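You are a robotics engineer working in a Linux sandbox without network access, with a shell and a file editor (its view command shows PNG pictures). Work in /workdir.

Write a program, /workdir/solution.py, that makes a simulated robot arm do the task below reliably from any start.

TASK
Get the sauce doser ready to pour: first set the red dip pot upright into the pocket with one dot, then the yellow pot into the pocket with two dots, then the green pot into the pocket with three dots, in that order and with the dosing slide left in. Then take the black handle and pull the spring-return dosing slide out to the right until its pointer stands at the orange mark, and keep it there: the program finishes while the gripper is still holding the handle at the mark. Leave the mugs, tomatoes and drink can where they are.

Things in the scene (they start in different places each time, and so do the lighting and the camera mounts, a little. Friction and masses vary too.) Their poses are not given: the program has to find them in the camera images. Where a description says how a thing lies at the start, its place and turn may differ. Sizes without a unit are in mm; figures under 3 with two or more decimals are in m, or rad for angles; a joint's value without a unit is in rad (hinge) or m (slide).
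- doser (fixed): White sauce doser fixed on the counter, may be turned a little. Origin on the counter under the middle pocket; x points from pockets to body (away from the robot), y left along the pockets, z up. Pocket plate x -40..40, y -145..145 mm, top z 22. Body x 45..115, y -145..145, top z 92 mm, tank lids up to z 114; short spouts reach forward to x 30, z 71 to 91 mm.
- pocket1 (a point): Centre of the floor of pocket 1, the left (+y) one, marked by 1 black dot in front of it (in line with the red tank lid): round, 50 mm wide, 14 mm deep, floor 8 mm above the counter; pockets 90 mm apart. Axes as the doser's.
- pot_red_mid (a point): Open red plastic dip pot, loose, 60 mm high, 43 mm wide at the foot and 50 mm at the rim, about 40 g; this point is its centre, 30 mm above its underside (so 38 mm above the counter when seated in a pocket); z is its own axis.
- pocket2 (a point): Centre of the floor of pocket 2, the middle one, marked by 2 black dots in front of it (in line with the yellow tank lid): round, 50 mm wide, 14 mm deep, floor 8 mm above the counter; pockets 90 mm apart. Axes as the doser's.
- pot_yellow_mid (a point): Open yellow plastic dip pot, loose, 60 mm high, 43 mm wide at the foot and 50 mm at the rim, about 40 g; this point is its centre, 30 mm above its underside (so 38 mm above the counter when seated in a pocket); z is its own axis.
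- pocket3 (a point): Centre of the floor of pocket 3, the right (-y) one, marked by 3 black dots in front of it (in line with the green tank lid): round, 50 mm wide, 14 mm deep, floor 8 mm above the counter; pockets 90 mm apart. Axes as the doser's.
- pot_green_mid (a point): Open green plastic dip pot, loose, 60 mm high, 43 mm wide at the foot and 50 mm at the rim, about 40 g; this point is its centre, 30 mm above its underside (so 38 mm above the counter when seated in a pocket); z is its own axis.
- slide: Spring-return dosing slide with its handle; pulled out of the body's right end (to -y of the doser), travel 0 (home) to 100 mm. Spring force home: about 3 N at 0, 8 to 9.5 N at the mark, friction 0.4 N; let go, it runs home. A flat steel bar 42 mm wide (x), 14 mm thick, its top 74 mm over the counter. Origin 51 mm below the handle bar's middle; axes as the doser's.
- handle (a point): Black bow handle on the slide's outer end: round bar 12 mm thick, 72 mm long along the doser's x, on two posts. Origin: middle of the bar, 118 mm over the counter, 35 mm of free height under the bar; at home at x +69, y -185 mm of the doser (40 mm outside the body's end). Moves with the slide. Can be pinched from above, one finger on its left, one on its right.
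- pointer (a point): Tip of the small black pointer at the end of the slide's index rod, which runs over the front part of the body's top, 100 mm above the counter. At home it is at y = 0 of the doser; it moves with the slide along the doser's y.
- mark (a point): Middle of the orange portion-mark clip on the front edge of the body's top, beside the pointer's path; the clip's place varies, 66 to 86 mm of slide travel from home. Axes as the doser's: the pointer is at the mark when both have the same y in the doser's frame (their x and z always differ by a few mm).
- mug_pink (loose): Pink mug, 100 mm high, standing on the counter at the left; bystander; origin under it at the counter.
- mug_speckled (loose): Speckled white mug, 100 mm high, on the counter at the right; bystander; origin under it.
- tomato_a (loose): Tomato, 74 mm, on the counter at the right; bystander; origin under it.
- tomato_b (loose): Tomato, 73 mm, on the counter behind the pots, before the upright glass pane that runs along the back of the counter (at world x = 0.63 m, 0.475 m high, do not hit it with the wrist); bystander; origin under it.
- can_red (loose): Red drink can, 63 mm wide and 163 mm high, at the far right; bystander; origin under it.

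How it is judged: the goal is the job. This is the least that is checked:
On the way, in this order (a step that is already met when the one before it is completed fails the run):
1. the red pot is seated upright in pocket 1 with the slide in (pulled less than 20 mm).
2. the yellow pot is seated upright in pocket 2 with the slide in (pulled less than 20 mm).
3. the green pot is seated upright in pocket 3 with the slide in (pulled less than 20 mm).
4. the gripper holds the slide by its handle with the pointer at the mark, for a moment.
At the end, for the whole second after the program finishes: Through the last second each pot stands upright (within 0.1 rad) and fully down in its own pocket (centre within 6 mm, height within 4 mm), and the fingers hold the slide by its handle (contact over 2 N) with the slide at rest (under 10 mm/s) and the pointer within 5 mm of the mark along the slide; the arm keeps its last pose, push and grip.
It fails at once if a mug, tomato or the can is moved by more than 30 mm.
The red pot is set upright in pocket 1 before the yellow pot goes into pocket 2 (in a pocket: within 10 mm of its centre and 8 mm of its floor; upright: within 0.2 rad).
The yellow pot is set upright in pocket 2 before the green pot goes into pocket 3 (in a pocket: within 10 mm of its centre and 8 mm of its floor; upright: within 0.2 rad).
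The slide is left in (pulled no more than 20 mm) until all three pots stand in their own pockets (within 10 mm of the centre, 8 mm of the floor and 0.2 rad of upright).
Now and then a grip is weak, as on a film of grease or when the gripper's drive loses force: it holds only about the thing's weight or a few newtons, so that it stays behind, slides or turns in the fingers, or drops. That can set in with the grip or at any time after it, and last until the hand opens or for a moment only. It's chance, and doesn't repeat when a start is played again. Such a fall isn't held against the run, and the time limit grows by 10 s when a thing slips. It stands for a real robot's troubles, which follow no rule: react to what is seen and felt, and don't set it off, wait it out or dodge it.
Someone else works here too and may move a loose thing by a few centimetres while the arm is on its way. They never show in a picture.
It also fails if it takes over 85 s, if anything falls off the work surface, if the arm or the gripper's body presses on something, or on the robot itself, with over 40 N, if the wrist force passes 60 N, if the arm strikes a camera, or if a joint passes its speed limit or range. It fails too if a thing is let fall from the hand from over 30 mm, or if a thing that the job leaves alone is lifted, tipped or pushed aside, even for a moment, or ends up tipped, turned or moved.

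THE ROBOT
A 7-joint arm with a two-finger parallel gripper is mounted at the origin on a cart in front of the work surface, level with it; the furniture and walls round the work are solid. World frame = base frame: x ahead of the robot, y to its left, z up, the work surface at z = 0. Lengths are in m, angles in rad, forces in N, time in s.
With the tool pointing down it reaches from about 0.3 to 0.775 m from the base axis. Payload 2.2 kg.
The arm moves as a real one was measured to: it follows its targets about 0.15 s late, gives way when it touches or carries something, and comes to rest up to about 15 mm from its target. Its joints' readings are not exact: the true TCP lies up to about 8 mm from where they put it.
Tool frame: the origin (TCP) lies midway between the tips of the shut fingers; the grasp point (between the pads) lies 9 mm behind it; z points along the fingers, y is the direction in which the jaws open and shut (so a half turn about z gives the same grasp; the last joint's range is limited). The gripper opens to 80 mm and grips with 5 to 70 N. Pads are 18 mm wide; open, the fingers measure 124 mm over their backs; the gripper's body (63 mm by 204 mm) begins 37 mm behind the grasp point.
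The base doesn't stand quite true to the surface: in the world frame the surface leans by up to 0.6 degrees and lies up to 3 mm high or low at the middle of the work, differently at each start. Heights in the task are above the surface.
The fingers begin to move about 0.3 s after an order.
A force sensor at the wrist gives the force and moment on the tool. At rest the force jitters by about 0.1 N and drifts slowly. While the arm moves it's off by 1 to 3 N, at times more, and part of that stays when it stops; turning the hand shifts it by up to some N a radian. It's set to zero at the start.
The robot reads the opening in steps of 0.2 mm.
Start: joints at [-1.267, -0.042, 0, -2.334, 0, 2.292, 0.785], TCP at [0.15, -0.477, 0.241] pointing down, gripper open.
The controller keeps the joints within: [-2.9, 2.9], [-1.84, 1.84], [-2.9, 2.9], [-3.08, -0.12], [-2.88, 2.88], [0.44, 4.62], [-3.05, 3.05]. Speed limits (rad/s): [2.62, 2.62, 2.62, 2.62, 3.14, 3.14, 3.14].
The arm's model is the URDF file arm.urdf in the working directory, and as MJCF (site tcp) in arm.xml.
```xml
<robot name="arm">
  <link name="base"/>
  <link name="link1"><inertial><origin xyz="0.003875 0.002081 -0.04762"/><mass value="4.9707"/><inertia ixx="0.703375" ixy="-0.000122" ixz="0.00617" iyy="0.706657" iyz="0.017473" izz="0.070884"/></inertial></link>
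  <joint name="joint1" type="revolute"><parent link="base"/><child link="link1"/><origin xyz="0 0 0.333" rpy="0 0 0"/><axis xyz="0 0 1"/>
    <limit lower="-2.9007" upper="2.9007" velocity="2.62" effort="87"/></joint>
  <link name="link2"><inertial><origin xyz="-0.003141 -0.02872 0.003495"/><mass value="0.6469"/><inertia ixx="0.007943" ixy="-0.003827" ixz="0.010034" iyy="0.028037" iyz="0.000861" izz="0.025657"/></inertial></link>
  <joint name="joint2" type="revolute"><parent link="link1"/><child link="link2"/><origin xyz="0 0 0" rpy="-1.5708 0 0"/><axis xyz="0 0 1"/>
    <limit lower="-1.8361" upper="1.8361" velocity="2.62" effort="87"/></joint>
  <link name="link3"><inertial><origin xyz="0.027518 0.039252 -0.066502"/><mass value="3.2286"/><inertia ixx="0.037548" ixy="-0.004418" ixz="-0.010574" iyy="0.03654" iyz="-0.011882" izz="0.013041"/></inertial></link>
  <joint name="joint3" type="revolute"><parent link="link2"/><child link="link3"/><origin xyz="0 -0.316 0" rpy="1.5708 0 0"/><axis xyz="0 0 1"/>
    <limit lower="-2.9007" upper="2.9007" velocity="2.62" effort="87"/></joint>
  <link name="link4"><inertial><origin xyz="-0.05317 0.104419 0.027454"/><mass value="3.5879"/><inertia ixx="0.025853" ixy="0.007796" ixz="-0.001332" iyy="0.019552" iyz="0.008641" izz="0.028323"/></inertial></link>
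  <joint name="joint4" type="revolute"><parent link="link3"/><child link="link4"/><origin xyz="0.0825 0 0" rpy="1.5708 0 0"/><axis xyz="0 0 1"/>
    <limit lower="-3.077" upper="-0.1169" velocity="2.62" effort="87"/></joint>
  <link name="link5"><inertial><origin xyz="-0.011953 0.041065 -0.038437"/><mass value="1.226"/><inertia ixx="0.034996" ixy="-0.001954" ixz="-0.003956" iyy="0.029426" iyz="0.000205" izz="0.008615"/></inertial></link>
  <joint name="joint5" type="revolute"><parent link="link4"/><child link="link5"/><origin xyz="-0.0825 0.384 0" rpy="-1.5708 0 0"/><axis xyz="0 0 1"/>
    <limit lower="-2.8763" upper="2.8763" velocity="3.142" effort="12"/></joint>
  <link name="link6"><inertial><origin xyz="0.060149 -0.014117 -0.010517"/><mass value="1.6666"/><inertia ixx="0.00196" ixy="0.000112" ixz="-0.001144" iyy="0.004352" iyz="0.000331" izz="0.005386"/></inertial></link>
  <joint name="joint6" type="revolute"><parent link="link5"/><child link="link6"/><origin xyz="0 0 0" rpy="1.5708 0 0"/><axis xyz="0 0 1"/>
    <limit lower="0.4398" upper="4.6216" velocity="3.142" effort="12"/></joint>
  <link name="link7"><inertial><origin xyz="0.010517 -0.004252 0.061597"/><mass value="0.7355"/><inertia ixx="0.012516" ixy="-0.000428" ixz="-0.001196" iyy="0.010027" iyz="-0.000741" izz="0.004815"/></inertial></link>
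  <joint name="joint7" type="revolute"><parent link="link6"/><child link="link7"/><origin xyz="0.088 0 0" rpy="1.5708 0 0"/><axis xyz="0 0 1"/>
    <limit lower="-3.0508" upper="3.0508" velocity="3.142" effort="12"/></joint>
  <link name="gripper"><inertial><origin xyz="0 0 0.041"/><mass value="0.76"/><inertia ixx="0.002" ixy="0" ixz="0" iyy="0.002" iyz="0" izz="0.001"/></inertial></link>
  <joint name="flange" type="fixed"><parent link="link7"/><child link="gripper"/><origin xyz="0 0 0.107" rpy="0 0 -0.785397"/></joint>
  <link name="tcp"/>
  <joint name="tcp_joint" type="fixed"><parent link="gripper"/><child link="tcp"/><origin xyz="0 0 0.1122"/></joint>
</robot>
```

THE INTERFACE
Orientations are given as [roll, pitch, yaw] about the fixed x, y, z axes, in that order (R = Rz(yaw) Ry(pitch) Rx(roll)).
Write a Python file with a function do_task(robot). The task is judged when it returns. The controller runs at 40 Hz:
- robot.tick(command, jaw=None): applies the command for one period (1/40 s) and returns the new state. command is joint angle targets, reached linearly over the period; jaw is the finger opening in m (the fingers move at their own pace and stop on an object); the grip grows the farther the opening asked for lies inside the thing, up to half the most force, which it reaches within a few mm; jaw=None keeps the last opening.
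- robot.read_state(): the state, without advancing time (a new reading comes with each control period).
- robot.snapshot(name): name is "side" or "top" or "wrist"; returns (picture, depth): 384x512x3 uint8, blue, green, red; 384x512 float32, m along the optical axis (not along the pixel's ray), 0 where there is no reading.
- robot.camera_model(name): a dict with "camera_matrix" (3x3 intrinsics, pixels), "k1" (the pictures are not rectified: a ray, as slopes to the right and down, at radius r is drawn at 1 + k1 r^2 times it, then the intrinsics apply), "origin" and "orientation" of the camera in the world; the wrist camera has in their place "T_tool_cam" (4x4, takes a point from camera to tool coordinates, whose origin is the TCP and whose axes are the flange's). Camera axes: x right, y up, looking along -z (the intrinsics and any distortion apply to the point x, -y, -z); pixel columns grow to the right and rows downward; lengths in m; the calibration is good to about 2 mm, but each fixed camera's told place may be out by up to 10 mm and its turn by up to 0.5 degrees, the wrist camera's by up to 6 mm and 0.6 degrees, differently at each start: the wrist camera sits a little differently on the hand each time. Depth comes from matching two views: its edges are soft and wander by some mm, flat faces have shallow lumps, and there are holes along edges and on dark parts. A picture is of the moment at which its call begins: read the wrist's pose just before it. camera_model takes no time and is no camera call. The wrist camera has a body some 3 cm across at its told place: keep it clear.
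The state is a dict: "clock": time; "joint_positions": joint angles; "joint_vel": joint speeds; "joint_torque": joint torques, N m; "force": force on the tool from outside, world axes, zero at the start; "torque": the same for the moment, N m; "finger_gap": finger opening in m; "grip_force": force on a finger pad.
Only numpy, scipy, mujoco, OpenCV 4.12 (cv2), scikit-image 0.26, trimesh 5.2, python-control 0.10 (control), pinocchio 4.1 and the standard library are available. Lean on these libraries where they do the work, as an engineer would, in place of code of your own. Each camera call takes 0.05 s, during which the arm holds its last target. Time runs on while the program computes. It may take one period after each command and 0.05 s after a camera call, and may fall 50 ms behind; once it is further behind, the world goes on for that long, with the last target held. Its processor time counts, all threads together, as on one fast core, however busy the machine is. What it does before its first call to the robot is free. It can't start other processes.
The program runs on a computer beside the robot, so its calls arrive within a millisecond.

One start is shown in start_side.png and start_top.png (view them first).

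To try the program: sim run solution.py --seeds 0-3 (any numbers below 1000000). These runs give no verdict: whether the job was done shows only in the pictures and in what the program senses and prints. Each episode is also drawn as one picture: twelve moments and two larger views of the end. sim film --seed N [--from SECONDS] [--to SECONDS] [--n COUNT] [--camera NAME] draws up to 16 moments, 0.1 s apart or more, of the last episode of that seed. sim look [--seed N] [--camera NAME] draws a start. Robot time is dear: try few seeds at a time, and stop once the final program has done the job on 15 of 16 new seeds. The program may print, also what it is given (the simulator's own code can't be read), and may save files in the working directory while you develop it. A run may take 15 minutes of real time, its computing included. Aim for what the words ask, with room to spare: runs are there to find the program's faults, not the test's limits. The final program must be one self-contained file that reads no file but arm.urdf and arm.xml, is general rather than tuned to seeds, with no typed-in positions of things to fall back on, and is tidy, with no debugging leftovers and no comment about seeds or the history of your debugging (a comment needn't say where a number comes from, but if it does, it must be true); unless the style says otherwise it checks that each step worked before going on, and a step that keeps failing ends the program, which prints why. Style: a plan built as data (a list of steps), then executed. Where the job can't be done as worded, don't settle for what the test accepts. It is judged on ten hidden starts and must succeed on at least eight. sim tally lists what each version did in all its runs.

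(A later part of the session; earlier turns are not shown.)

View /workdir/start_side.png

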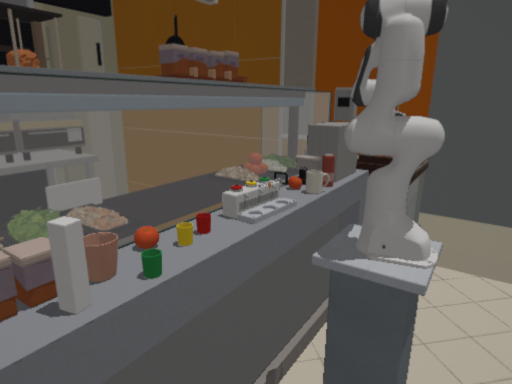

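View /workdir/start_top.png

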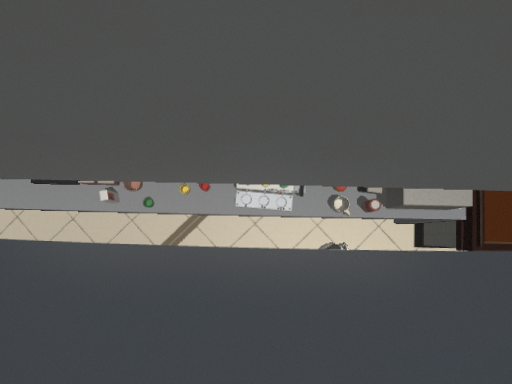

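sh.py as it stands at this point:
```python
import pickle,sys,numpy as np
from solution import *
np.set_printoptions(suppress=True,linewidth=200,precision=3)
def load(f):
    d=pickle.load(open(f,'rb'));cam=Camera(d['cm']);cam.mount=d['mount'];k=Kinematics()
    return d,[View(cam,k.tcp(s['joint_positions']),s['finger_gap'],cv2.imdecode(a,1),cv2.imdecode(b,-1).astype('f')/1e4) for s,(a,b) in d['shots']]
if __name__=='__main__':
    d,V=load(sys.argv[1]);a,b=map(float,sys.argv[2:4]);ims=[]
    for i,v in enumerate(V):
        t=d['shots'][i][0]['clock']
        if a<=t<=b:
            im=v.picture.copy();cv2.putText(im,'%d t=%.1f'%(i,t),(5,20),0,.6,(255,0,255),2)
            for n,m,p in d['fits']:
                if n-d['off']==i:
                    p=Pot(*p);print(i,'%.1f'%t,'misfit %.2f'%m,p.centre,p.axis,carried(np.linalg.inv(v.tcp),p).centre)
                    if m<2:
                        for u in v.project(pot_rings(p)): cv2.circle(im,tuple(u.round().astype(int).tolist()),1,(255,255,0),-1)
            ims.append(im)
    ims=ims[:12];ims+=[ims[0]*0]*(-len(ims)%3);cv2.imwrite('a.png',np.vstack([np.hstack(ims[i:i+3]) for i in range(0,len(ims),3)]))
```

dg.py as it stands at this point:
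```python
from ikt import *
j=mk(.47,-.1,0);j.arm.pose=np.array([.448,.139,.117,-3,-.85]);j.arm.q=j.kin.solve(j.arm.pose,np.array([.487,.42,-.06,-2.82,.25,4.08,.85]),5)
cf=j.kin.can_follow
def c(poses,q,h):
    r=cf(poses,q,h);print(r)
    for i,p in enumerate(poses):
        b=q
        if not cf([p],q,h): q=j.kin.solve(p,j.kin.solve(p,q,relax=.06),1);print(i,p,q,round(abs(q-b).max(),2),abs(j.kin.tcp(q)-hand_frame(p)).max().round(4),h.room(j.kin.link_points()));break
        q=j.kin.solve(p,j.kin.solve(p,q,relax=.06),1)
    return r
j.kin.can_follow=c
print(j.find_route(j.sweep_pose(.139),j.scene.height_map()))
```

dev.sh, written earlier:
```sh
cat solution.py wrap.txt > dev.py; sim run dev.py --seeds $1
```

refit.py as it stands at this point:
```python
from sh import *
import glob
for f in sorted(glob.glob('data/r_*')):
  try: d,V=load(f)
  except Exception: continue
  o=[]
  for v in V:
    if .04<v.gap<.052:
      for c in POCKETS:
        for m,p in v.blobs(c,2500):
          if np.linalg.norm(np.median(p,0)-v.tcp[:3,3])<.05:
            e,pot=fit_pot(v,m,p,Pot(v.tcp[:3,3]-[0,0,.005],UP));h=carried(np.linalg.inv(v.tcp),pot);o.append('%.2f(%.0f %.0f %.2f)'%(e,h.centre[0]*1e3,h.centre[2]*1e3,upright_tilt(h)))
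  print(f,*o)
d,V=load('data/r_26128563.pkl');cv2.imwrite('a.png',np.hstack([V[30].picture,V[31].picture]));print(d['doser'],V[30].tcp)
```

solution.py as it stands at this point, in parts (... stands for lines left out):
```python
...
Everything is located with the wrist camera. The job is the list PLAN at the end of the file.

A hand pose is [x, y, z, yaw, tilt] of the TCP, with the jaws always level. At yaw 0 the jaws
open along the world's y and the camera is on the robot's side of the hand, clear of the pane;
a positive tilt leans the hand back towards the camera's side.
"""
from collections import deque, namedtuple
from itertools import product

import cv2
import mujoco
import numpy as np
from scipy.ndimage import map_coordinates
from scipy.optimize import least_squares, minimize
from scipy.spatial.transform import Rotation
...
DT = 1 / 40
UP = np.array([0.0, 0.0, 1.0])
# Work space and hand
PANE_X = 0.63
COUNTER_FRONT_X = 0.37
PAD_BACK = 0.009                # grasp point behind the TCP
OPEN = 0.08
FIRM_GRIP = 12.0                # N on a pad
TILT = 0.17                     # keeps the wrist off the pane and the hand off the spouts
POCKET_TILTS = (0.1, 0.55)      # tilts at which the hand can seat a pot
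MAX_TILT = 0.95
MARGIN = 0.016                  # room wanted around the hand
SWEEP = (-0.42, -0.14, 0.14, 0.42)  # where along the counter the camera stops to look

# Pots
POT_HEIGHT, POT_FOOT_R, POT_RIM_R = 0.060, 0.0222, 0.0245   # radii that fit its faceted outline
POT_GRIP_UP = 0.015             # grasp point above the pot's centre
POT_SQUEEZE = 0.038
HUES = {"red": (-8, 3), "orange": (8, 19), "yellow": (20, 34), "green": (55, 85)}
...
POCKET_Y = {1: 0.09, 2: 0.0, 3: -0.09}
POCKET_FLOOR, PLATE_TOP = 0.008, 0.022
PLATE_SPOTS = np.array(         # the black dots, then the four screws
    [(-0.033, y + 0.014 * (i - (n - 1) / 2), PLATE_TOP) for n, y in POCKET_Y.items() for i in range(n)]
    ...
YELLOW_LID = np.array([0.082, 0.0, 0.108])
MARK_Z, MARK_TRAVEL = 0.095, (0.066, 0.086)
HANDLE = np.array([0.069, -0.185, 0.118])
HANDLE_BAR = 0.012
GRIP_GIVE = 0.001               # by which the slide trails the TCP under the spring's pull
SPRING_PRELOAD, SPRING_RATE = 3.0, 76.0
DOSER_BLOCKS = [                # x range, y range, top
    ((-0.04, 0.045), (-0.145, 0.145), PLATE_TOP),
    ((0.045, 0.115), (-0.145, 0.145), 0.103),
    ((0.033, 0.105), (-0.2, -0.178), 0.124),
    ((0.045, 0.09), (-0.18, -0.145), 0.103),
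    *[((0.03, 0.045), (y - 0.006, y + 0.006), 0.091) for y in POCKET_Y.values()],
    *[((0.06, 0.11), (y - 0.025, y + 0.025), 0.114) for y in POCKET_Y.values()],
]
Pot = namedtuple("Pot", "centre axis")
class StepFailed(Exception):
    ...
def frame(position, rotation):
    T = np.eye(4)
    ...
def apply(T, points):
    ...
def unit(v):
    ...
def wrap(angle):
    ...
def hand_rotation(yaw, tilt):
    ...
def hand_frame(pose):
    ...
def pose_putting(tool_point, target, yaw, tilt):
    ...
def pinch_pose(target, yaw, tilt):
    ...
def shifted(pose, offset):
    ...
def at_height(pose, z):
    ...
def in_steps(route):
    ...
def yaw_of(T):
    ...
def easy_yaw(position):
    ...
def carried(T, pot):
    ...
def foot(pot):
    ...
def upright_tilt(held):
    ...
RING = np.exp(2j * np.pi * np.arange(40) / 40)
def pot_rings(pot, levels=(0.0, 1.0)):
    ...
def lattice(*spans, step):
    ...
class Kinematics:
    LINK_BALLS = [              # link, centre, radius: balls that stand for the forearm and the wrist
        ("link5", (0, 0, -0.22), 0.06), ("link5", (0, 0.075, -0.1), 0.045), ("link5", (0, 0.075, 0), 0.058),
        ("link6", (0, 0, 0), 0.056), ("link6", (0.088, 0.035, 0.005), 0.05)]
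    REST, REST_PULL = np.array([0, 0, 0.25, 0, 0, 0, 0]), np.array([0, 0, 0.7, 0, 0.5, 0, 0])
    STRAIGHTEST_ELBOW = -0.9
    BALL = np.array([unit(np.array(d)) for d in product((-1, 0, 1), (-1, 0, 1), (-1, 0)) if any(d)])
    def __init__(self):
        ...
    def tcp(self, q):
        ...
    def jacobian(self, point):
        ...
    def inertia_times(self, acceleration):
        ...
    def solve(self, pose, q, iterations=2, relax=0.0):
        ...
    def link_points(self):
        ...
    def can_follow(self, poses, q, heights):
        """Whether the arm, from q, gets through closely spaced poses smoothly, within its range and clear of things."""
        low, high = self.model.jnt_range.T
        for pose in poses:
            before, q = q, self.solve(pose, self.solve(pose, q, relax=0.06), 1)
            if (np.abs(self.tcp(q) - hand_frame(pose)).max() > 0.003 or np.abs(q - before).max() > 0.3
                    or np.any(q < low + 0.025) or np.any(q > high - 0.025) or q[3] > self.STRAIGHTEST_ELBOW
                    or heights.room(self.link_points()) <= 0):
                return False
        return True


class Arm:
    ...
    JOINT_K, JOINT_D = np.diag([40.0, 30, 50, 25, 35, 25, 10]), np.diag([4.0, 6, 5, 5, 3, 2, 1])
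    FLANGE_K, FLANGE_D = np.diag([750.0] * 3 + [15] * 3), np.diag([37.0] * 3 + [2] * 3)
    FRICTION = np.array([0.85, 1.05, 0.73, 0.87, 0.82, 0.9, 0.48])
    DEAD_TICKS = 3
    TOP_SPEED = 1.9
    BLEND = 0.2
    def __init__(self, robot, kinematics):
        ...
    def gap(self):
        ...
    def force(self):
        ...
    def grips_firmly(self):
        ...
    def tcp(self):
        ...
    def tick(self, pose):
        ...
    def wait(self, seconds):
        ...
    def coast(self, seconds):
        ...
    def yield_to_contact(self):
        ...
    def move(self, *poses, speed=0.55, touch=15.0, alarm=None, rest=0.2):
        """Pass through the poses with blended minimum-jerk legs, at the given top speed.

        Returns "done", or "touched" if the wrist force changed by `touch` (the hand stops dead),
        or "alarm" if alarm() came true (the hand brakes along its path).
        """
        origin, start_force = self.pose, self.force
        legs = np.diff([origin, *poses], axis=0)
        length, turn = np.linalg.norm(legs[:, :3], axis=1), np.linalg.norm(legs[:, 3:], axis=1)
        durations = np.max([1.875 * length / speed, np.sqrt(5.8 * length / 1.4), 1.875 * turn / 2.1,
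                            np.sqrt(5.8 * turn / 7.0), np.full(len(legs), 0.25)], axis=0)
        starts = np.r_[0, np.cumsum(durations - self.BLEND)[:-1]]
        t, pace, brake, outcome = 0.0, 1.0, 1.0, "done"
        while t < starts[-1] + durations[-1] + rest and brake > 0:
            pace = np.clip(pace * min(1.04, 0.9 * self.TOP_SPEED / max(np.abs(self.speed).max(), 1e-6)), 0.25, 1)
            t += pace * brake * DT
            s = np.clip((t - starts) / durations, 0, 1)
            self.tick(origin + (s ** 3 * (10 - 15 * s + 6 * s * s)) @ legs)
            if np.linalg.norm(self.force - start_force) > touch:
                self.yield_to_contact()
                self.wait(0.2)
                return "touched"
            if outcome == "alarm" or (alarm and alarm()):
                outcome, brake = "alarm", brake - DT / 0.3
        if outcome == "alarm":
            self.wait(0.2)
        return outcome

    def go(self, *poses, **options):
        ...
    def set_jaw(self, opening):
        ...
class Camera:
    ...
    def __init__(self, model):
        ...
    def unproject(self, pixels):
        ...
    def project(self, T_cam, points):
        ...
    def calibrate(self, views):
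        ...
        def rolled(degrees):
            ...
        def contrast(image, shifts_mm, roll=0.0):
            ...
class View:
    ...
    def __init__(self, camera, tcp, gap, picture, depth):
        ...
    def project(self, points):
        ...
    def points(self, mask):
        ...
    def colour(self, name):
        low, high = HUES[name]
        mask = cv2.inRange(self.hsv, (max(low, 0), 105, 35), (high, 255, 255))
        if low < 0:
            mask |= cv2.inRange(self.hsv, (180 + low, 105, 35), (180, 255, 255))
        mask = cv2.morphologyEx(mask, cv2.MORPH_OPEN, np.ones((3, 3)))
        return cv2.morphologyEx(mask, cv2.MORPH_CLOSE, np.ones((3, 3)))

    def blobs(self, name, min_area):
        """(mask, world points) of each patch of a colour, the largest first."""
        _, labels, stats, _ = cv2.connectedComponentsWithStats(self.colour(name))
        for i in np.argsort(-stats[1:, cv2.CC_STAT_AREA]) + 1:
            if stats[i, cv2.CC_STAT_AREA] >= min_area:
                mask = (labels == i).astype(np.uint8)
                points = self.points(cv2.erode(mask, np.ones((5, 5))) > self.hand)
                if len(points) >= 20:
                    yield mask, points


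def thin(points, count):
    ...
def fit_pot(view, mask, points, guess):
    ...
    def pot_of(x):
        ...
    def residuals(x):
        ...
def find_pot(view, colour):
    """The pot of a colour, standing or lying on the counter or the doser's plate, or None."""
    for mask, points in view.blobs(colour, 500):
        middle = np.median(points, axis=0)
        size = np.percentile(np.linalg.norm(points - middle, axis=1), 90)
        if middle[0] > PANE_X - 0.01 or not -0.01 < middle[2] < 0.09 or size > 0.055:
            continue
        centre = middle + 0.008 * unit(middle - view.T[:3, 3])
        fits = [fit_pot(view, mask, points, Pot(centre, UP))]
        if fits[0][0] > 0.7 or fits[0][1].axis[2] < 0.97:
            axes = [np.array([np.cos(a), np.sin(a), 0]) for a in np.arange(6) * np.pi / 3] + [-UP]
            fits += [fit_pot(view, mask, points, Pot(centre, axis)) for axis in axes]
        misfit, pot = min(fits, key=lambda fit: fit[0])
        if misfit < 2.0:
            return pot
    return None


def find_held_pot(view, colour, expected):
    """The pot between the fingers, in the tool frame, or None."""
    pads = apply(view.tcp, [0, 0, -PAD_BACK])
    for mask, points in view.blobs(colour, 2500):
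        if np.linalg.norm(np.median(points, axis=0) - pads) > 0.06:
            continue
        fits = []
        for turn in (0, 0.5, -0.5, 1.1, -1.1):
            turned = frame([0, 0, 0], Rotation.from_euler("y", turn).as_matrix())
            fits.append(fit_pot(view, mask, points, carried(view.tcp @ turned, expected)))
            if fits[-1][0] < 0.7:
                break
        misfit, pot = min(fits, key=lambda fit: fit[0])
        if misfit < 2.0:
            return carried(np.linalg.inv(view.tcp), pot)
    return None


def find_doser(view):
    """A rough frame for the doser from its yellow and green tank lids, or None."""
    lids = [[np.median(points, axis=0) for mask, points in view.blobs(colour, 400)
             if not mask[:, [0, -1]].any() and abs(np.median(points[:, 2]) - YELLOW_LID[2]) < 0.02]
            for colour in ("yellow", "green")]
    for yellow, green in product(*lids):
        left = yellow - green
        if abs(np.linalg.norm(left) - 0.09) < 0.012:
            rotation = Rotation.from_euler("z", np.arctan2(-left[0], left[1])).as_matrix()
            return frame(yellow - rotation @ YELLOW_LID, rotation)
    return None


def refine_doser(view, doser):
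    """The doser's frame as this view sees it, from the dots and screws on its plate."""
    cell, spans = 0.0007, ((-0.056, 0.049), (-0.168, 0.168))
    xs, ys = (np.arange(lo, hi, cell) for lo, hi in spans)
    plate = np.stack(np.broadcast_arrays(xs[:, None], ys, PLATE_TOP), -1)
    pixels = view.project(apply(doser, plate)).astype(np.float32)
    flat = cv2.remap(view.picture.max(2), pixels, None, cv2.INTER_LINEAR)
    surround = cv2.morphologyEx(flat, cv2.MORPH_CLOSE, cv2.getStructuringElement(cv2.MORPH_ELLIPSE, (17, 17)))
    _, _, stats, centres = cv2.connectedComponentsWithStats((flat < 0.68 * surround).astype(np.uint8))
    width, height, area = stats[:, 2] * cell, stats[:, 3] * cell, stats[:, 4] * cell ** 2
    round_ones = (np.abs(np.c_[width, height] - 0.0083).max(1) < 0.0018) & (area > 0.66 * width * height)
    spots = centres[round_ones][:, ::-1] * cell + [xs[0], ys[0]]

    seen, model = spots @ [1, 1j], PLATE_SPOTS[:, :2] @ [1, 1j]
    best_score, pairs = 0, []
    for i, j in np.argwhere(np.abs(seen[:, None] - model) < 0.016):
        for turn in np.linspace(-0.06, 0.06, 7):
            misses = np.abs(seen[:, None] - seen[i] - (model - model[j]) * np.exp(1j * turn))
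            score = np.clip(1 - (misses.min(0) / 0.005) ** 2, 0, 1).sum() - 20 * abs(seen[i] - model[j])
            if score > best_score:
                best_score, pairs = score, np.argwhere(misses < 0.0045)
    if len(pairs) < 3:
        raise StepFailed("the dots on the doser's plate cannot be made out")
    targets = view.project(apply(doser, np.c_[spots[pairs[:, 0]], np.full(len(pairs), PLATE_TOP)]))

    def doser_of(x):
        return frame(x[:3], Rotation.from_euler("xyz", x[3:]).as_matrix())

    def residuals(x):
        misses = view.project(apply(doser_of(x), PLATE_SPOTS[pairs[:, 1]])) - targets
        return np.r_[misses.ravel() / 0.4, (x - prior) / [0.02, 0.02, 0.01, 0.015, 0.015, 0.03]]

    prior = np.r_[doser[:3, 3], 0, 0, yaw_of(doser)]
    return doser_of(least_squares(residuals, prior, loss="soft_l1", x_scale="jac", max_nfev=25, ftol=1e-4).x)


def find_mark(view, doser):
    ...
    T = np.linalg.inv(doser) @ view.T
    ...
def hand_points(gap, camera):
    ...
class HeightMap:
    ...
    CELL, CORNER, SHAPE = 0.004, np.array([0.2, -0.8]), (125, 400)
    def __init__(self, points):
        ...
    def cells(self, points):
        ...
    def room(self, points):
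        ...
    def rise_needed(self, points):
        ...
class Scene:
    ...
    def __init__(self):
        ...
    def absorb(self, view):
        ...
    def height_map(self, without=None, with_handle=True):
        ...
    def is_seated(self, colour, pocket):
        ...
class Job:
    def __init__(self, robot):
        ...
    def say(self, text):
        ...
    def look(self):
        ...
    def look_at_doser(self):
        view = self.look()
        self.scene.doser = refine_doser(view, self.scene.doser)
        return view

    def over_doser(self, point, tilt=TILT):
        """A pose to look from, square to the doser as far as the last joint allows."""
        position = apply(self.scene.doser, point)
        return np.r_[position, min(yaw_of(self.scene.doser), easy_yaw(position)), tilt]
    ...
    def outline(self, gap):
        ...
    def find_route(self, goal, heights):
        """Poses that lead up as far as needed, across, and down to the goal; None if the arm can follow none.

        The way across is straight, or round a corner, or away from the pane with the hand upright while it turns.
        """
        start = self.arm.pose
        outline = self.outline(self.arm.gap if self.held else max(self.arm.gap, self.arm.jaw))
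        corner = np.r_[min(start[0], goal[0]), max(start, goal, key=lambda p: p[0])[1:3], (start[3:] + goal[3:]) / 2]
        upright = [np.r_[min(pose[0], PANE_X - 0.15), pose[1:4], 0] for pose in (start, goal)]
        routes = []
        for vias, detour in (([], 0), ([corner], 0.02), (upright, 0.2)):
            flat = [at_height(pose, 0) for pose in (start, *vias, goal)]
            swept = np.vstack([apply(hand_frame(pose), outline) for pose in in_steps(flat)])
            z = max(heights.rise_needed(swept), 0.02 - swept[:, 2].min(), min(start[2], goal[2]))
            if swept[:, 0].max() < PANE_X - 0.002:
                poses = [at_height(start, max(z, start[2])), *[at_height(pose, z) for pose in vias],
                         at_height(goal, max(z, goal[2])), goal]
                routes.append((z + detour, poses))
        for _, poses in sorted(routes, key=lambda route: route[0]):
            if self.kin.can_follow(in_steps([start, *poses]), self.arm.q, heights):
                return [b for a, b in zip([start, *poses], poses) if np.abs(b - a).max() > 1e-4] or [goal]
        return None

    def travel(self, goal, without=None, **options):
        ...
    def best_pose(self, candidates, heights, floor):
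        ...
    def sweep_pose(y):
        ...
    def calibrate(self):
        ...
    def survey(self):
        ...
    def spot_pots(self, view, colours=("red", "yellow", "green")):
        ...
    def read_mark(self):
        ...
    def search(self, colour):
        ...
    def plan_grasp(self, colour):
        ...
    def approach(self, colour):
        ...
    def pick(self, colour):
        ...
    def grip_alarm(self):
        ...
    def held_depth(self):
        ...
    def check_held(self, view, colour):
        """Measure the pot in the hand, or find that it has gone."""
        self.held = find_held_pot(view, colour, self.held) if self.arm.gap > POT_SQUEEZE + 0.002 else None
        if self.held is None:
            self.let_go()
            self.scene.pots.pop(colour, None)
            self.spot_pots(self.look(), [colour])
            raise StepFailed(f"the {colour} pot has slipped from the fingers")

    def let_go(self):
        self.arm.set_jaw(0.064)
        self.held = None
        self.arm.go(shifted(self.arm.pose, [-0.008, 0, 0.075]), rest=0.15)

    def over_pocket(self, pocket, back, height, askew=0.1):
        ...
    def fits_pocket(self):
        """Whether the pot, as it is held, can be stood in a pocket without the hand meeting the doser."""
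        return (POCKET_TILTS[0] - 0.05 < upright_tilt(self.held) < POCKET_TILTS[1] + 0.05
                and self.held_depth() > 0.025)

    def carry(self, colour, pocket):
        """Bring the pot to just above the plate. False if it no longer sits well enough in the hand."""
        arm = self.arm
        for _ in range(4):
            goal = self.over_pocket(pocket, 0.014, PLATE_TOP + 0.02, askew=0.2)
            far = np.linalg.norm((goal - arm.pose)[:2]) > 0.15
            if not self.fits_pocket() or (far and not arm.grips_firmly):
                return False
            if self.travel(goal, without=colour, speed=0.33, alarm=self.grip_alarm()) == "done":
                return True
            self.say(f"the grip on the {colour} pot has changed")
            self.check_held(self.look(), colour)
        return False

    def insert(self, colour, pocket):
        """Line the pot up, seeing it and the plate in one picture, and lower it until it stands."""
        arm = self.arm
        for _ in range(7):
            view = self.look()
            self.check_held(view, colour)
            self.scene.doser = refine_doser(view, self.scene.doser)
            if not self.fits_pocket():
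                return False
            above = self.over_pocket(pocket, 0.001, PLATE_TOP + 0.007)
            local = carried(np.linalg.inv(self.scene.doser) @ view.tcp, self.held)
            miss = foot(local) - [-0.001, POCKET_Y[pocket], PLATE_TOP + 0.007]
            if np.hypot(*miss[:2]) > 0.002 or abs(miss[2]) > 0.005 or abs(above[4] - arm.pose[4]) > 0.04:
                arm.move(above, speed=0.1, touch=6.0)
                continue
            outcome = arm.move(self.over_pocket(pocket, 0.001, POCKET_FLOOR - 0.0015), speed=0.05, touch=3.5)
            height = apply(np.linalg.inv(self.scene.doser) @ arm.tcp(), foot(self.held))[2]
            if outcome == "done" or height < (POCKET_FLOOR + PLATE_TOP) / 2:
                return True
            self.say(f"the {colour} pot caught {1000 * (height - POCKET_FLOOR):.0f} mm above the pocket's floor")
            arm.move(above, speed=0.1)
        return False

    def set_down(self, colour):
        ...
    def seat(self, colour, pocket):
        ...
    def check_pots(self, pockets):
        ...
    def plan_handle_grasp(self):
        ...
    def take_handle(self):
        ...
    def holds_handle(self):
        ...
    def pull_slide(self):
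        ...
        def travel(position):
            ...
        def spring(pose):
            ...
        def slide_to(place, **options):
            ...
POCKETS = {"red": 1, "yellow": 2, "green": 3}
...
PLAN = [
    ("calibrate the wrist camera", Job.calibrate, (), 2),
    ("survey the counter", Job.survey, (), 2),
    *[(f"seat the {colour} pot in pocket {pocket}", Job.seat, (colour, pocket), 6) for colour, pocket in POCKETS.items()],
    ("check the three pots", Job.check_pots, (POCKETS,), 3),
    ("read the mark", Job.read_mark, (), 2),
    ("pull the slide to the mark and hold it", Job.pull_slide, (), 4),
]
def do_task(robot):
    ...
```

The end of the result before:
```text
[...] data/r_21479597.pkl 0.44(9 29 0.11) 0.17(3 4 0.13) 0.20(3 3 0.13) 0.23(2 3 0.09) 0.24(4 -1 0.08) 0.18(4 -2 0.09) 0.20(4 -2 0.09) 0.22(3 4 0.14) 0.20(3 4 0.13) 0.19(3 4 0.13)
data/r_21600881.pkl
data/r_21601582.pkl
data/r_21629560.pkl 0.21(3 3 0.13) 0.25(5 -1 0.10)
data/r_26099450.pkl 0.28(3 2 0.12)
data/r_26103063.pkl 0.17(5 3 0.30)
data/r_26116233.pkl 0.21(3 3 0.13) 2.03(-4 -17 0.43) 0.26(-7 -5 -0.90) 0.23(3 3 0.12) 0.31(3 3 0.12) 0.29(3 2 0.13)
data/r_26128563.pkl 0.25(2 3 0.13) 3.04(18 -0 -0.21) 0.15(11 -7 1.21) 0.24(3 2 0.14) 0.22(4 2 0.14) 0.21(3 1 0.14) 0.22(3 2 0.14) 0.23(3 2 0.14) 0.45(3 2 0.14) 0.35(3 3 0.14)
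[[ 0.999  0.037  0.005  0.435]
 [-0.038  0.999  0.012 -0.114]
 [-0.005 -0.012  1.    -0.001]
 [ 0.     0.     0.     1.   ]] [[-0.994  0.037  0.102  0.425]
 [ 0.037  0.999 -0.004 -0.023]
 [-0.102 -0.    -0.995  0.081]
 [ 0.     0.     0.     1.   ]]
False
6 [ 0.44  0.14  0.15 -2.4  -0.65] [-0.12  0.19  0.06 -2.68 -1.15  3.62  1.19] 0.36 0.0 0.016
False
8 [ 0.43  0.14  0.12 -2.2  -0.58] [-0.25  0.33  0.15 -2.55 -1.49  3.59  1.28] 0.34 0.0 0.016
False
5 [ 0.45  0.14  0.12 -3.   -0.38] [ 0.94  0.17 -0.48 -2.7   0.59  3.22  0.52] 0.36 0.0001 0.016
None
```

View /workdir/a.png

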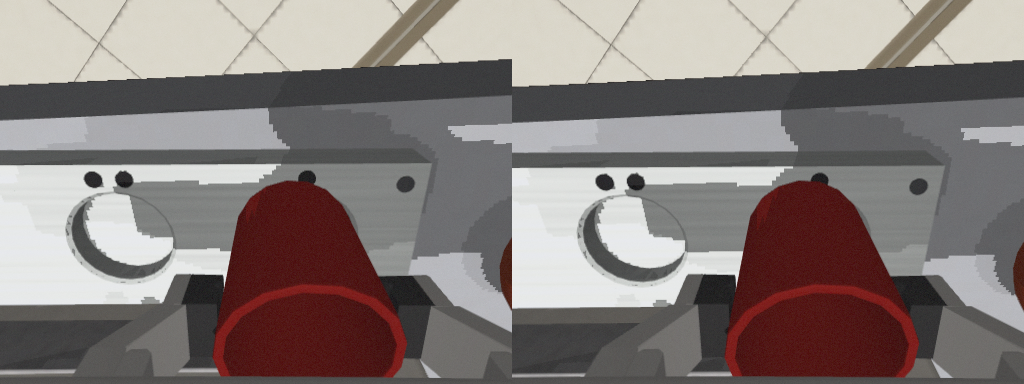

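```bash
cd /workdir; python3 - <<'E'
s=open('solution.py').read()
def sub(a,b):
    global s
    assert a in s,a
    s=s.replace(a,b)
def rep(a,b,new):
    global s
    i=s.index(a);j=s.index(b,i);s=s[:i]+new+s[j:]
sub("POCKET_TILTS = (0.1, 0.55) ","POCKET_TILTS = (0.16, 0.5) ")
sub("POCKET_TILTS[0] - 0.05 < upright_tilt(self.held) < POCKET_TILTS[1] + 0.05","POCKET_TILTS[0] - 0.13 < upright_tilt(self.held) < POCKET_TILTS[1] + 0.05")
sub("np.abs(q - before).max() > 0.3","np.abs(q - before).max() > 0.5")
sub("1e-6)), 0.25, 1)","1e-6)), 0.15, 1)")
sub("for vias, detour in (([], 0), ([corner], 0.02), (upright, 0.2)):","for vias, detour, least in (([], 0, 0), ([corner], 0.02, 0), (upright, 0.2, 0), (upright, 0.2, 0.22)):")
sub("min(start[2], goal[2]))\n            if swept","min(start[2], goal[2]), least)\n            if swept")
rep("def find_held_pot","def find_doser",'''def find_held_pot(view, colour, expected):
    """The pot between the fingers, in the tool frame; the expected one if the picture does not show it well."""
    offsets = apply(view.camera.mount, view.camera.rays * view.depth[..., None]) + [0, 0, PAD_BACK]
    far = ((np.linalg.norm(offsets, axis=2) > 0.07) & (view.depth > 0)).astype(np.uint8)
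    mask = view.colour(colour)
    mask[cv2.morphologyEx(mask & far, cv2.MORPH_OPEN, np.ones((9, 9))) > 0] = 0     # the tank lid of that colour
    fits = [(2.0, carried(view.tcp, expected))]
    for patch, points in islice(view.blobs(mask, 2500), 1):
        for turn in (0, 0.5, -0.5, 1.1, -1.1):
            turned = frame([0, 0, 0], Rotation.from_euler("y", turn).as_matrix())
            fits.append(fit_pot(view, patch, points, carried(view.tcp @ turned, expected)))
            if fits[-1][0] < 0.7:
                break
    return carried(np.linalg.inv(view.tcp), min(fits, key=lambda fit: fit[0])[1])


''')
sub("from itertools import product","from itertools import islice, product")
sub('''def blobs(self, name, min_area):
        """(mask, world points) of each patch of a colour, the largest first."""
        _, labels, stats, _ = cv2.connectedComponentsWithStats(self.colour(name))''','''def blobs(self, pixels, min_area):
        """(mask, world points) of each patch of the given pixels, the largest first."""
        _, labels, stats, _ = cv2.connectedComponentsWithStats(pixels)''')
sub("view.blobs(colour, ","view.blobs(view.colour(colour), ")
rep("    _, _, stats, centres = cv2","    best_score",'''    seen = []
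    for darkness in (0.68, 0.52, 0.36):     # the stricter levels part a dot from a shadow that touches it
        _, _, stats, centres = cv2.connectedComponentsWithStats((flat < darkness * surround).astype(np.uint8))
        width, height, area = stats[:, 2] * cell, stats[:, 3] * cell, stats[:, 4] * cell ** 2
        round_ones = (np.abs(np.c_[width, height] - 0.0081).max(1) < 0.0016) & (area > 0.68 * width * height)
        found = (centres[round_ones][:, ::-1] * cell + [xs[0], ys[0]]) @ [1, 1j]
        seen += [spot for spot in found if all(abs(spot - other) > 0.004 for other in seen)]

    seen, model = np.array(seen), PLATE_SPOTS[:, :2] @ [1, 1j]
''')
sub("    targets = view.project(apply(doser, np.c_[spots[pairs[:, 0]], np.full(len(pairs), PLATE_TOP)]))","    spots = seen[pairs[:, 0]]\n    targets = view.project(apply(doser, np.c_[spots.real, spots.imag, np.full(len(spots), PLATE_TOP)]))")
rep("        self.held = find_held_pot(","    def let_go",'''        if self.arm.gap < POT_SQUEEZE + 0.002:
            self.held, self.arm.jaw = None, OPEN
            self.scene.pots.pop(colour, None)
            self.arm.go(shifted(self.arm.pose, [-0.008, 0, 0.06]))
            self.spot_pots(self.look())
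            raise StepFailed(f"the {colour} pot has slipped from the fingers")
        self.held = find_held_pot(view, colour, self.held)

''')
sub("PLATE_TOP + 0.02, askew","PLATE_TOP + 0.032, askew")
sub('''            self.scene.doser = refine_doser(view, self.scene.doser)
            if not self.fits_pocket():''','''            try:
                self.scene.doser = refine_doser(view, self.scene.doser)
            except StepFailed as failure:
                self.say(f"{failure}; looking from higher up")
                arm.go(shifted(arm.pose, [-0.003, -0.1 * POCKET_Y[pocket], 0.025]))
                continue
            if not self.fits_pocket():''')
open('solution.py','w').write(s)
E
sed -i 's/v.blobs(c,2500)/v.blobs(v.colour(c),2500)/' refit.py
cat > refit2.py <<'E'
from sh import *
import glob,solution as S
ls=S.least_squares;N=[]
def l(f,x,**k):
    r=ls(f,x,**k)
    if len(x)==6:N.append(((len(r.fun)-6)//2,abs(r.fun[:-6]).max()*.4))
    return r
S.least_squares=l
for f in sorted(glob.glob('data/r_*')):
  d,V=load(f);o=[]
  for v in V:
    p=apply(np.linalg.inv(d['doser']),v.tcp[:3,3])
    if -.2<p[1]<.11 and p[2]<.25:
      try: refine_doser(v,d['doser']);o.append('%d/%.1f'%N[-1])
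      except StepFailed: o.append('X')
  print(*o)
E
python3 refit2.py; python3 dg.py|tail -2; timeout 1500 sh dev2.sh 4-7
```

```text
4/0.1 3/0.2 4/0.1
4/0.3 4/0.1 5/0.2 6/0.4 4/0.2 8/0.3 5/0.1 3/0.1 6/0.1 7/0.1 7/0.1 5/0.1
4/1.2 4/0.3 5/0.1 7/0.1 5/0.1 8/0.2 6/0.1 4/0.1 7/0.2 8/0.1 8/0.2 5/0.1
4/0.4 4/1.4 5/0.1 6/0.2 4/0.2 8/0.7 5/0.1 5/0.1 7/0.3 8/0.2 8/0.2 5/0.1
4/0.1 4/0.1 5/0.1 6/0.5 4/0.1 8/0.2 6/0.2 4/0.1 7/0.1 7/0.1 8/0.1 5/0.1





3/0.1 4/0.1 5/0.1
3/0.1 3/0.2
True
[array([0.42, 0.14, 0.3 , 0.  , 0.17])]
seed 4: ran (45.28 s, 1.36 s of it while the program computed)
  peaks (forces smoothed over 0.04 s; joint_speed as a share of its limit): {'wrist_N': 9.21, 'joint_speed': 0.77}
  printed:
    [  3.8 s] camera mount corrected by [-1.   1.9 -5.1] mm
    [  3.8 s] calibrate the wrist camera: done
    [  7.6 s] survey the counter: done
    [ 18.0 s] TOPPLED [ 0.46  0.26  0.04 -3.5  -0.85]
    [ 18.0 s] topple: done
    [ 33.2 s] seat the red pot in pocket 1: the red pot had to be set down for a better grip
            seat red [-1.  -0.1  0.1] [-0.05 -0.01  1.  ]
    [ 43.7 s] seat the red pot in pocket 1: done
    data/r_26243428.pkl
seed 5: ran (40.05 s, 0.7 s of it while the program computed)
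  peaks (forces smoothed over 0.04 s; joint_speed as a share of its limit): {'wrist_N': 10.29, 'joint_speed': 0.68}
  printed:
    [  3.8 s] camera mount corrected by [-4.   0.1 -3.1] mm
    [  3.8 s] calibrate the wrist camera: done
    [  7.6 s] survey the counter: done
    [ 18.9 s] TOPPLED [ 0.5   0.26  0.04 -1.5  -0.85]
    [ 18.9 s] topple: done
    [ 29.6 s] seat the red pot in pocket 1: the red pot had to be set down for a better grip
            seat red [-0.4 -0.4  0.5] [-0.06 -0.01  1.  ]
    [ 38.5 s] seat the red pot in pocket 1: done
    data/r_26241125.pkl
seed 6: ran (30.85 s, 0.25 s of it while the program computed)
  peaks (forces smoothed over 0.04 s; joint_speed as a share of its limit): {'wrist_N': 7.87, 'joint_speed': 0.75}
  printed:
    [  3.8 s] camera mount corrected by [-0.3 -0.1  4. ] mm
    [  3.8 s] calibrate the wrist camera: done
    [  7.6 s] survey the counter: done
    [ 17.8 s] TOPPLED [ 0.46  0.14  0.04 -4.   -0.85]
    [ 17.8 s] topple: done
            seat red [-0.4  0.4  0.7] [-0.06 -0.    1.  ]
    [ 29.4 s] seat the red pot in pocket 1: done
    data/r_26237986.pkl
seed 7: ran (45.06 s, 0.86 s of it while the program computed)
  peaks (forces smoothed over 0.04 s; joint_speed as a share of its limit): {'wrist_N': 9.69, 'joint_speed': 0.77}
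  printed:
    [  3.8 s] camera mount corrected by [-0.3  3.6  1.1] mm
    [  3.8 s] calibrate the wrist camera: done
    [  7.6 s] survey the counter: done
    [ 18.0 s] TOPPLED [ 0.46  0.14  0.04 -3.   -0.85]
    [ 18.0 s] topple: done
    [ 34.7 s] seat the red pot in pocket 1: the red pot had to be set down for a better grip
            seat red [-0.6 -0.3  1. ] [-0.06 -0.    1.  ]
    [ 43.5 s] seat the red pot in pocket 1: done
    data/r_26244857.pkl
seed 4 drawn, picture: /workdir/pics/film_47_4.png
seed 5 drawn, picture: /workdir/pics/film_47_5.png
seed 6 drawn, picture: /workdir/pics/film_47_6.png
seed 7 drawn, picture: /workdir/pics/film_47_7.png
4 run
```

```bash
cd /workdir; rm data/r_26* data/r_216*; timeout 2500 sh dev.sh 30-37 | grep -v -e "calibrate the" -e "survey the counter: done" -e "drawn" -e "read the mark" -e "camera mount"
```

```text
seed 30: ran (48.09 s, 0.39 s of it while the program computed)
  peaks (forces smoothed over 0.04 s; joint_speed as a share of its limit): {'wrist_N': 8.81, 'joint_speed': 0.68}
  printed:
            seat red [-0.7  0.1  1.2] [-0.07 -0.01  1.  ]
    [ 17.5 s] seat the red pot in pocket 1: done
            seat yellow [-1.1 -0.6  0.9] [-0.07 -0.01  1.  ]
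    [ 28.2 s] seat the yellow pot in pocket 2: done
            seat green [-1.  -0.4  0.6] [-0.06 -0.    1.  ]
    [ 38.6 s] seat the green pot in pocket 3: done
            seat red [-1.  -0.6  2.5] [-0.05 -0.06  1.  ]
            seat yellow [-1.4 -0.6  2.5] [-0.05 -0.    1.  ]
            seat green [-1.2 -0.2  1.6] [-0.07  0.06  1.  ]
    [ 39.6 s] check the three pots: done
    [ 40.4 s] the mark is at 68.8 mm of travel
    [ 46.5 s] holding the slide +0.1 mm from the mark against 8.6 N
    [ 46.5 s] pull the slide to the mark and hold it: done
    data/r_26298168.pkl
seed 31: ran (51.07 s, 0.52 s of it while the program computed)
  peaks (forces smoothed over 0.04 s; joint_speed as a share of its limit): {'wrist_N': 11.03, 'joint_speed': 0.63}; upsets: ['pot_red was moved 18 mm at 8.5 s']
  printed:
            seat red [-1.  -0.1  1.1] [-0.08 -0.01  1.  ]
    [ 16.2 s] seat the red pot in pocket 1: done
            seat yellow [-0.2 -0.7  0.8] [-0.05 -0.01  1.  ]
    [ 29.9 s] seat the yellow pot in pocket 2: done
            seat green [-0.5 -0.7  0.6] [-0.06 -0.    1.  ]
    [ 41.9 s] seat the green pot in pocket 3: done
            seat red [-1.1 -1.   2.6] [-0.06 -0.06  1.  ]
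            seat yellow [-0.9 -0.9  2.8] [-0.05 -0.01  1.  ]
            seat green [-1.1 -0.5  2.2] [-0.06  0.05  1.  ]
    [ 42.9 s] check the three pots: done
    [ 43.8 s] the mark is at 83.8 mm of travel
    [ 49.4 s] holding the slide +0.7 mm from the mark against 9.3 N
    [ 49.4 s] pull the slide to the mark and hold it: done
    data/r_26297116.pkl
seed 32: ran (49.45 s, 0.38 s of it while the program computed)
  peaks (forces smoothed over 0.04 s; joint_speed as a share of its limit): {'wrist_N': 8.69, 'joint_speed': 0.55}
  printed:
            seat red [-0.6 -0.3  0.6] [-0.08 -0.01  1.  ]
    [ 16.5 s] seat the red pot in pocket 1: done
            seat yellow [-0.5 -0.5  0.6] [-0.06 -0.01  1.  ]
    [ 28.3 s] seat the yellow pot in pocket 2: done
            seat green [-0.5 -0.6  0.2] [-0.06  0.    1.  ]
    [ 40.0 s] seat the green pot in pocket 3: done
            seat red [-0.8 -0.5  1.6] [-0.07 -0.08  0.99]
            seat yellow [-0.7 -0.5  1.7] [-0.04 -0.    1.  ]
            seat green [-0.6 -0.6  1.6] [-0.06  0.05  1.  ]
    [ 41.0 s] check the three pots: done
    [ 41.8 s] the mark is at 66.4 mm of travel
    [ 47.8 s] holding the slide +0.1 mm from the mark against 8.2 N
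    [ 47.8 s] pull the slide to the mark and hold it: done
    data/r_26301531.pkl
seed 33: ran (48.78 s, 0.25 s of it while the program computed)
  peaks (forces smoothed over 0.04 s; joint_speed as a share of its limit): {'wrist_N': 9.75, 'joint_speed': 0.56}; upsets: ['pot_red was moved 18 mm at 8.4 s']
  printed:
            seat red [-0.3 -1.   0.9] [-0.05 -0.01  1.  ]
    [ 16.3 s] seat the red pot in pocket 1: done
            seat yellow [-0.9 -0.6  0.9] [-0.06 -0.    1.  ]
    [ 27.8 s] seat the yellow pot in pocket 2: done
            seat green [-0.2 -0.5  0.8] [-0.05  0.    1.  ]
    [ 38.8 s] seat the green pot in pocket 3: done
            seat red [-0.4 -1.3  1.7] [-0.04 -0.06  1.  ]
            seat yellow [-0.9 -0.7  1.8] [-0.03  0.    1.  ]
            seat green [-0.3 -0.1  1.7] [-0.03  0.05  1.  ]
    [ 39.8 s] check the three pots: done
    [ 40.6 s] the mark is at 77.9 mm of travel
    [ 47.2 s] holding the slide +0.5 mm from the mark against 9.5 N
    [ 47.2 s] pull the slide to the mark and hold it: done
    data/r_26298807.pkl
seed 34: ran (47.03 s, 0.3 s of it while the program computed)
  peaks (forces smoothed over 0.04 s; joint_speed as a share of its limit): {'wrist_N': 9.76, 'joint_speed': 0.59}
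  printed:
            seat red [-0.4 -0.2  1. ] [-0.06 -0.    1.  ]
    [ 16.4 s] seat the red pot in pocket 1: done
            seat yellow [-0.3 -0.5  0.5] [-0.05 -0.01  1.  ]
    [ 26.8 s] seat the yellow pot in pocket 2: done
    [ 35.6 s] the green pot caught 7 mm above the pocket's floor
            seat green [-0.1 -0.9  0.1] [-0.06  0.    1.  ]
    [ 38.3 s] seat the green pot in pocket 3: done
            seat red [-0.3 -0.5  2. ] [-0.05 -0.06  1.  ]
            seat yellow [-0.5 -0.5  1.6] [-0.03 -0.    1.  ]
            seat green [-0.4 -0.7  1.1] [-0.05  0.05  1.  ]
    [ 39.2 s] check the three pots: done
    [ 40.1 s] the mark is at 70.0 mm of travel
    [ 45.5 s] holding the slide +0.4 mm from the mark against 8.4 N
    [ 45.5 s] pull the slide to the mark and hold it: done
    data/r_26334960.pkl
seed 35: ran (47.79 s, 0.37 s of it while the program computed)
  peaks (forces smoothed over 0.04 s; joint_speed as a share of its limit): {'wrist_N': 10.2, 'joint_speed': 0.68}; upsets: ['pot_red was moved 22 mm at 7.4 s']
  printed:
            seat red [-0.  -0.4  0.5] [-0.07 -0.    1.  ]
    [ 17.9 s] seat the red pot in pocket 1: done
            seat yellow [-0.6 -0.6  0.2] [-0.06 -0.    1.  ]
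    [ 27.3 s] seat the yellow pot in pocket 2: done
            seat green [-0.4 -0.6 -0.1] [-0.06 -0.    1.  ]
    [ 38.7 s] seat the green pot in pocket 3: done
            seat red [ 0.  -0.3  1.9] [-0.05 -0.08  1.  ]
            seat yellow [-1.  -0.7  1.3] [-0.04 -0.    1.  ]
            seat green [-0.3 -0.8  0.2] [-0.06  0.05  1.  ]
    [ 39.6 s] check the three pots: done
    [ 40.5 s] the mark is at 85.4 mm of travel
    [ 46.2 s] holding the slide +0.4 mm from the mark against 9.5 N
    [ 46.2 s] pull the slide to the mark and hold it: done
    data/r_26333822.pkl
seed 36: ran (42.41 s, 1.51 s of it while the program computed)
  peaks (forces smoothed over 0.04 s; joint_speed as a share of its limit): {'wrist_N': 7.09, 'joint_speed': 0.56}
  printed:
            seat red [-0.2 -0.3  0.6] [-0.05 -0.    1.  ]
    [ 17.7 s] seat the red pot in pocket 1: done
            seat yellow [-0.5 -0.6  0.6] [-0.05 -0.    1.  ]
    [ 28.4 s] seat the yellow pot in pocket 2: done
            seat green [1.  0.3 0.6] [-0.04  0.01  1.  ]
    [ 38.0 s] seat the green pot in pocket 3: done
            seat red [-0.3 -0.6  1.9] [-0.03 -0.07  1.  ]
            seat yellow [-0.4 -0.7  1.4] [-0.02 -0.    1.  ]
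            seat green [12.2 -9.8  1.3] [ 0.31 -0.41 -0.86]
    [ 39.0 s] check the three pots: there is no way for the arm to get there
            seat red [-0.2 -0.4  1.5] [-0.04 -0.07  1.  ]
            seat yellow [-0.5 -0.6  1.3] [-0.02 -0.01  1.  ]
            seat green [13.2 -5.9  3.1] [ 0.47 -0.2  -0.86]
    [ 39.7 s] check the three pots: there is no way for the arm to get there
            seat red [-0.3 -0.5  1.6] [-0.03 -0.06  1.  ]
            seat yellow [-0.4 -0.7  1.3] [-0.02 -0.    1.  ]
            seat green [11.8 -9.6  1.6] [ 0.32 -0.41 -0.86]
    [ 40.5 s] check the three pots: there is no way for the arm to get there
    [ 40.5 s] giving up: could not check the three pots in 3 tries
    data/r_26333807.pkl
seed 37: ran (48.77 s, 0.29 s of it while the program computed)
  peaks (forces smoothed over 0.04 s; joint_speed as a share of its limit): {'wrist_N': 10.21, 'joint_speed': 0.65}
  printed:
            seat red [-0.4 -0.3  0.8] [-0.07 -0.01  1.  ]
    [ 16.9 s] seat the red pot in pocket 1: done
            seat yellow [-0.9 -0.4  0.6] [-0.06  0.    1.  ]
    [ 29.1 s] seat the yellow pot in pocket 2: done
            seat green [-0.  -0.8  0.3] [-0.05  0.    1.  ]
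    [ 39.1 s] seat the green pot in pocket 3: done
            seat red [-0.  -0.2  0.9] [-0.04 -0.06  1.  ]
            seat yellow [-1.  -0.2  1.4] [-0.03  0.    1.  ]
            seat green [ 0.1 -0.6  0.8] [-0.04  0.05  1.  ]
    [ 40.1 s] check the three pots: done
    [ 41.0 s] the mark is at 76.2 mm of travel
    [ 47.2 s] holding the slide +0.6 mm from the mark against 9.7 N
    [ 47.2 s] pull the slide to the mark and hold it: done
    data/r_26338743.pkl
8 run
```

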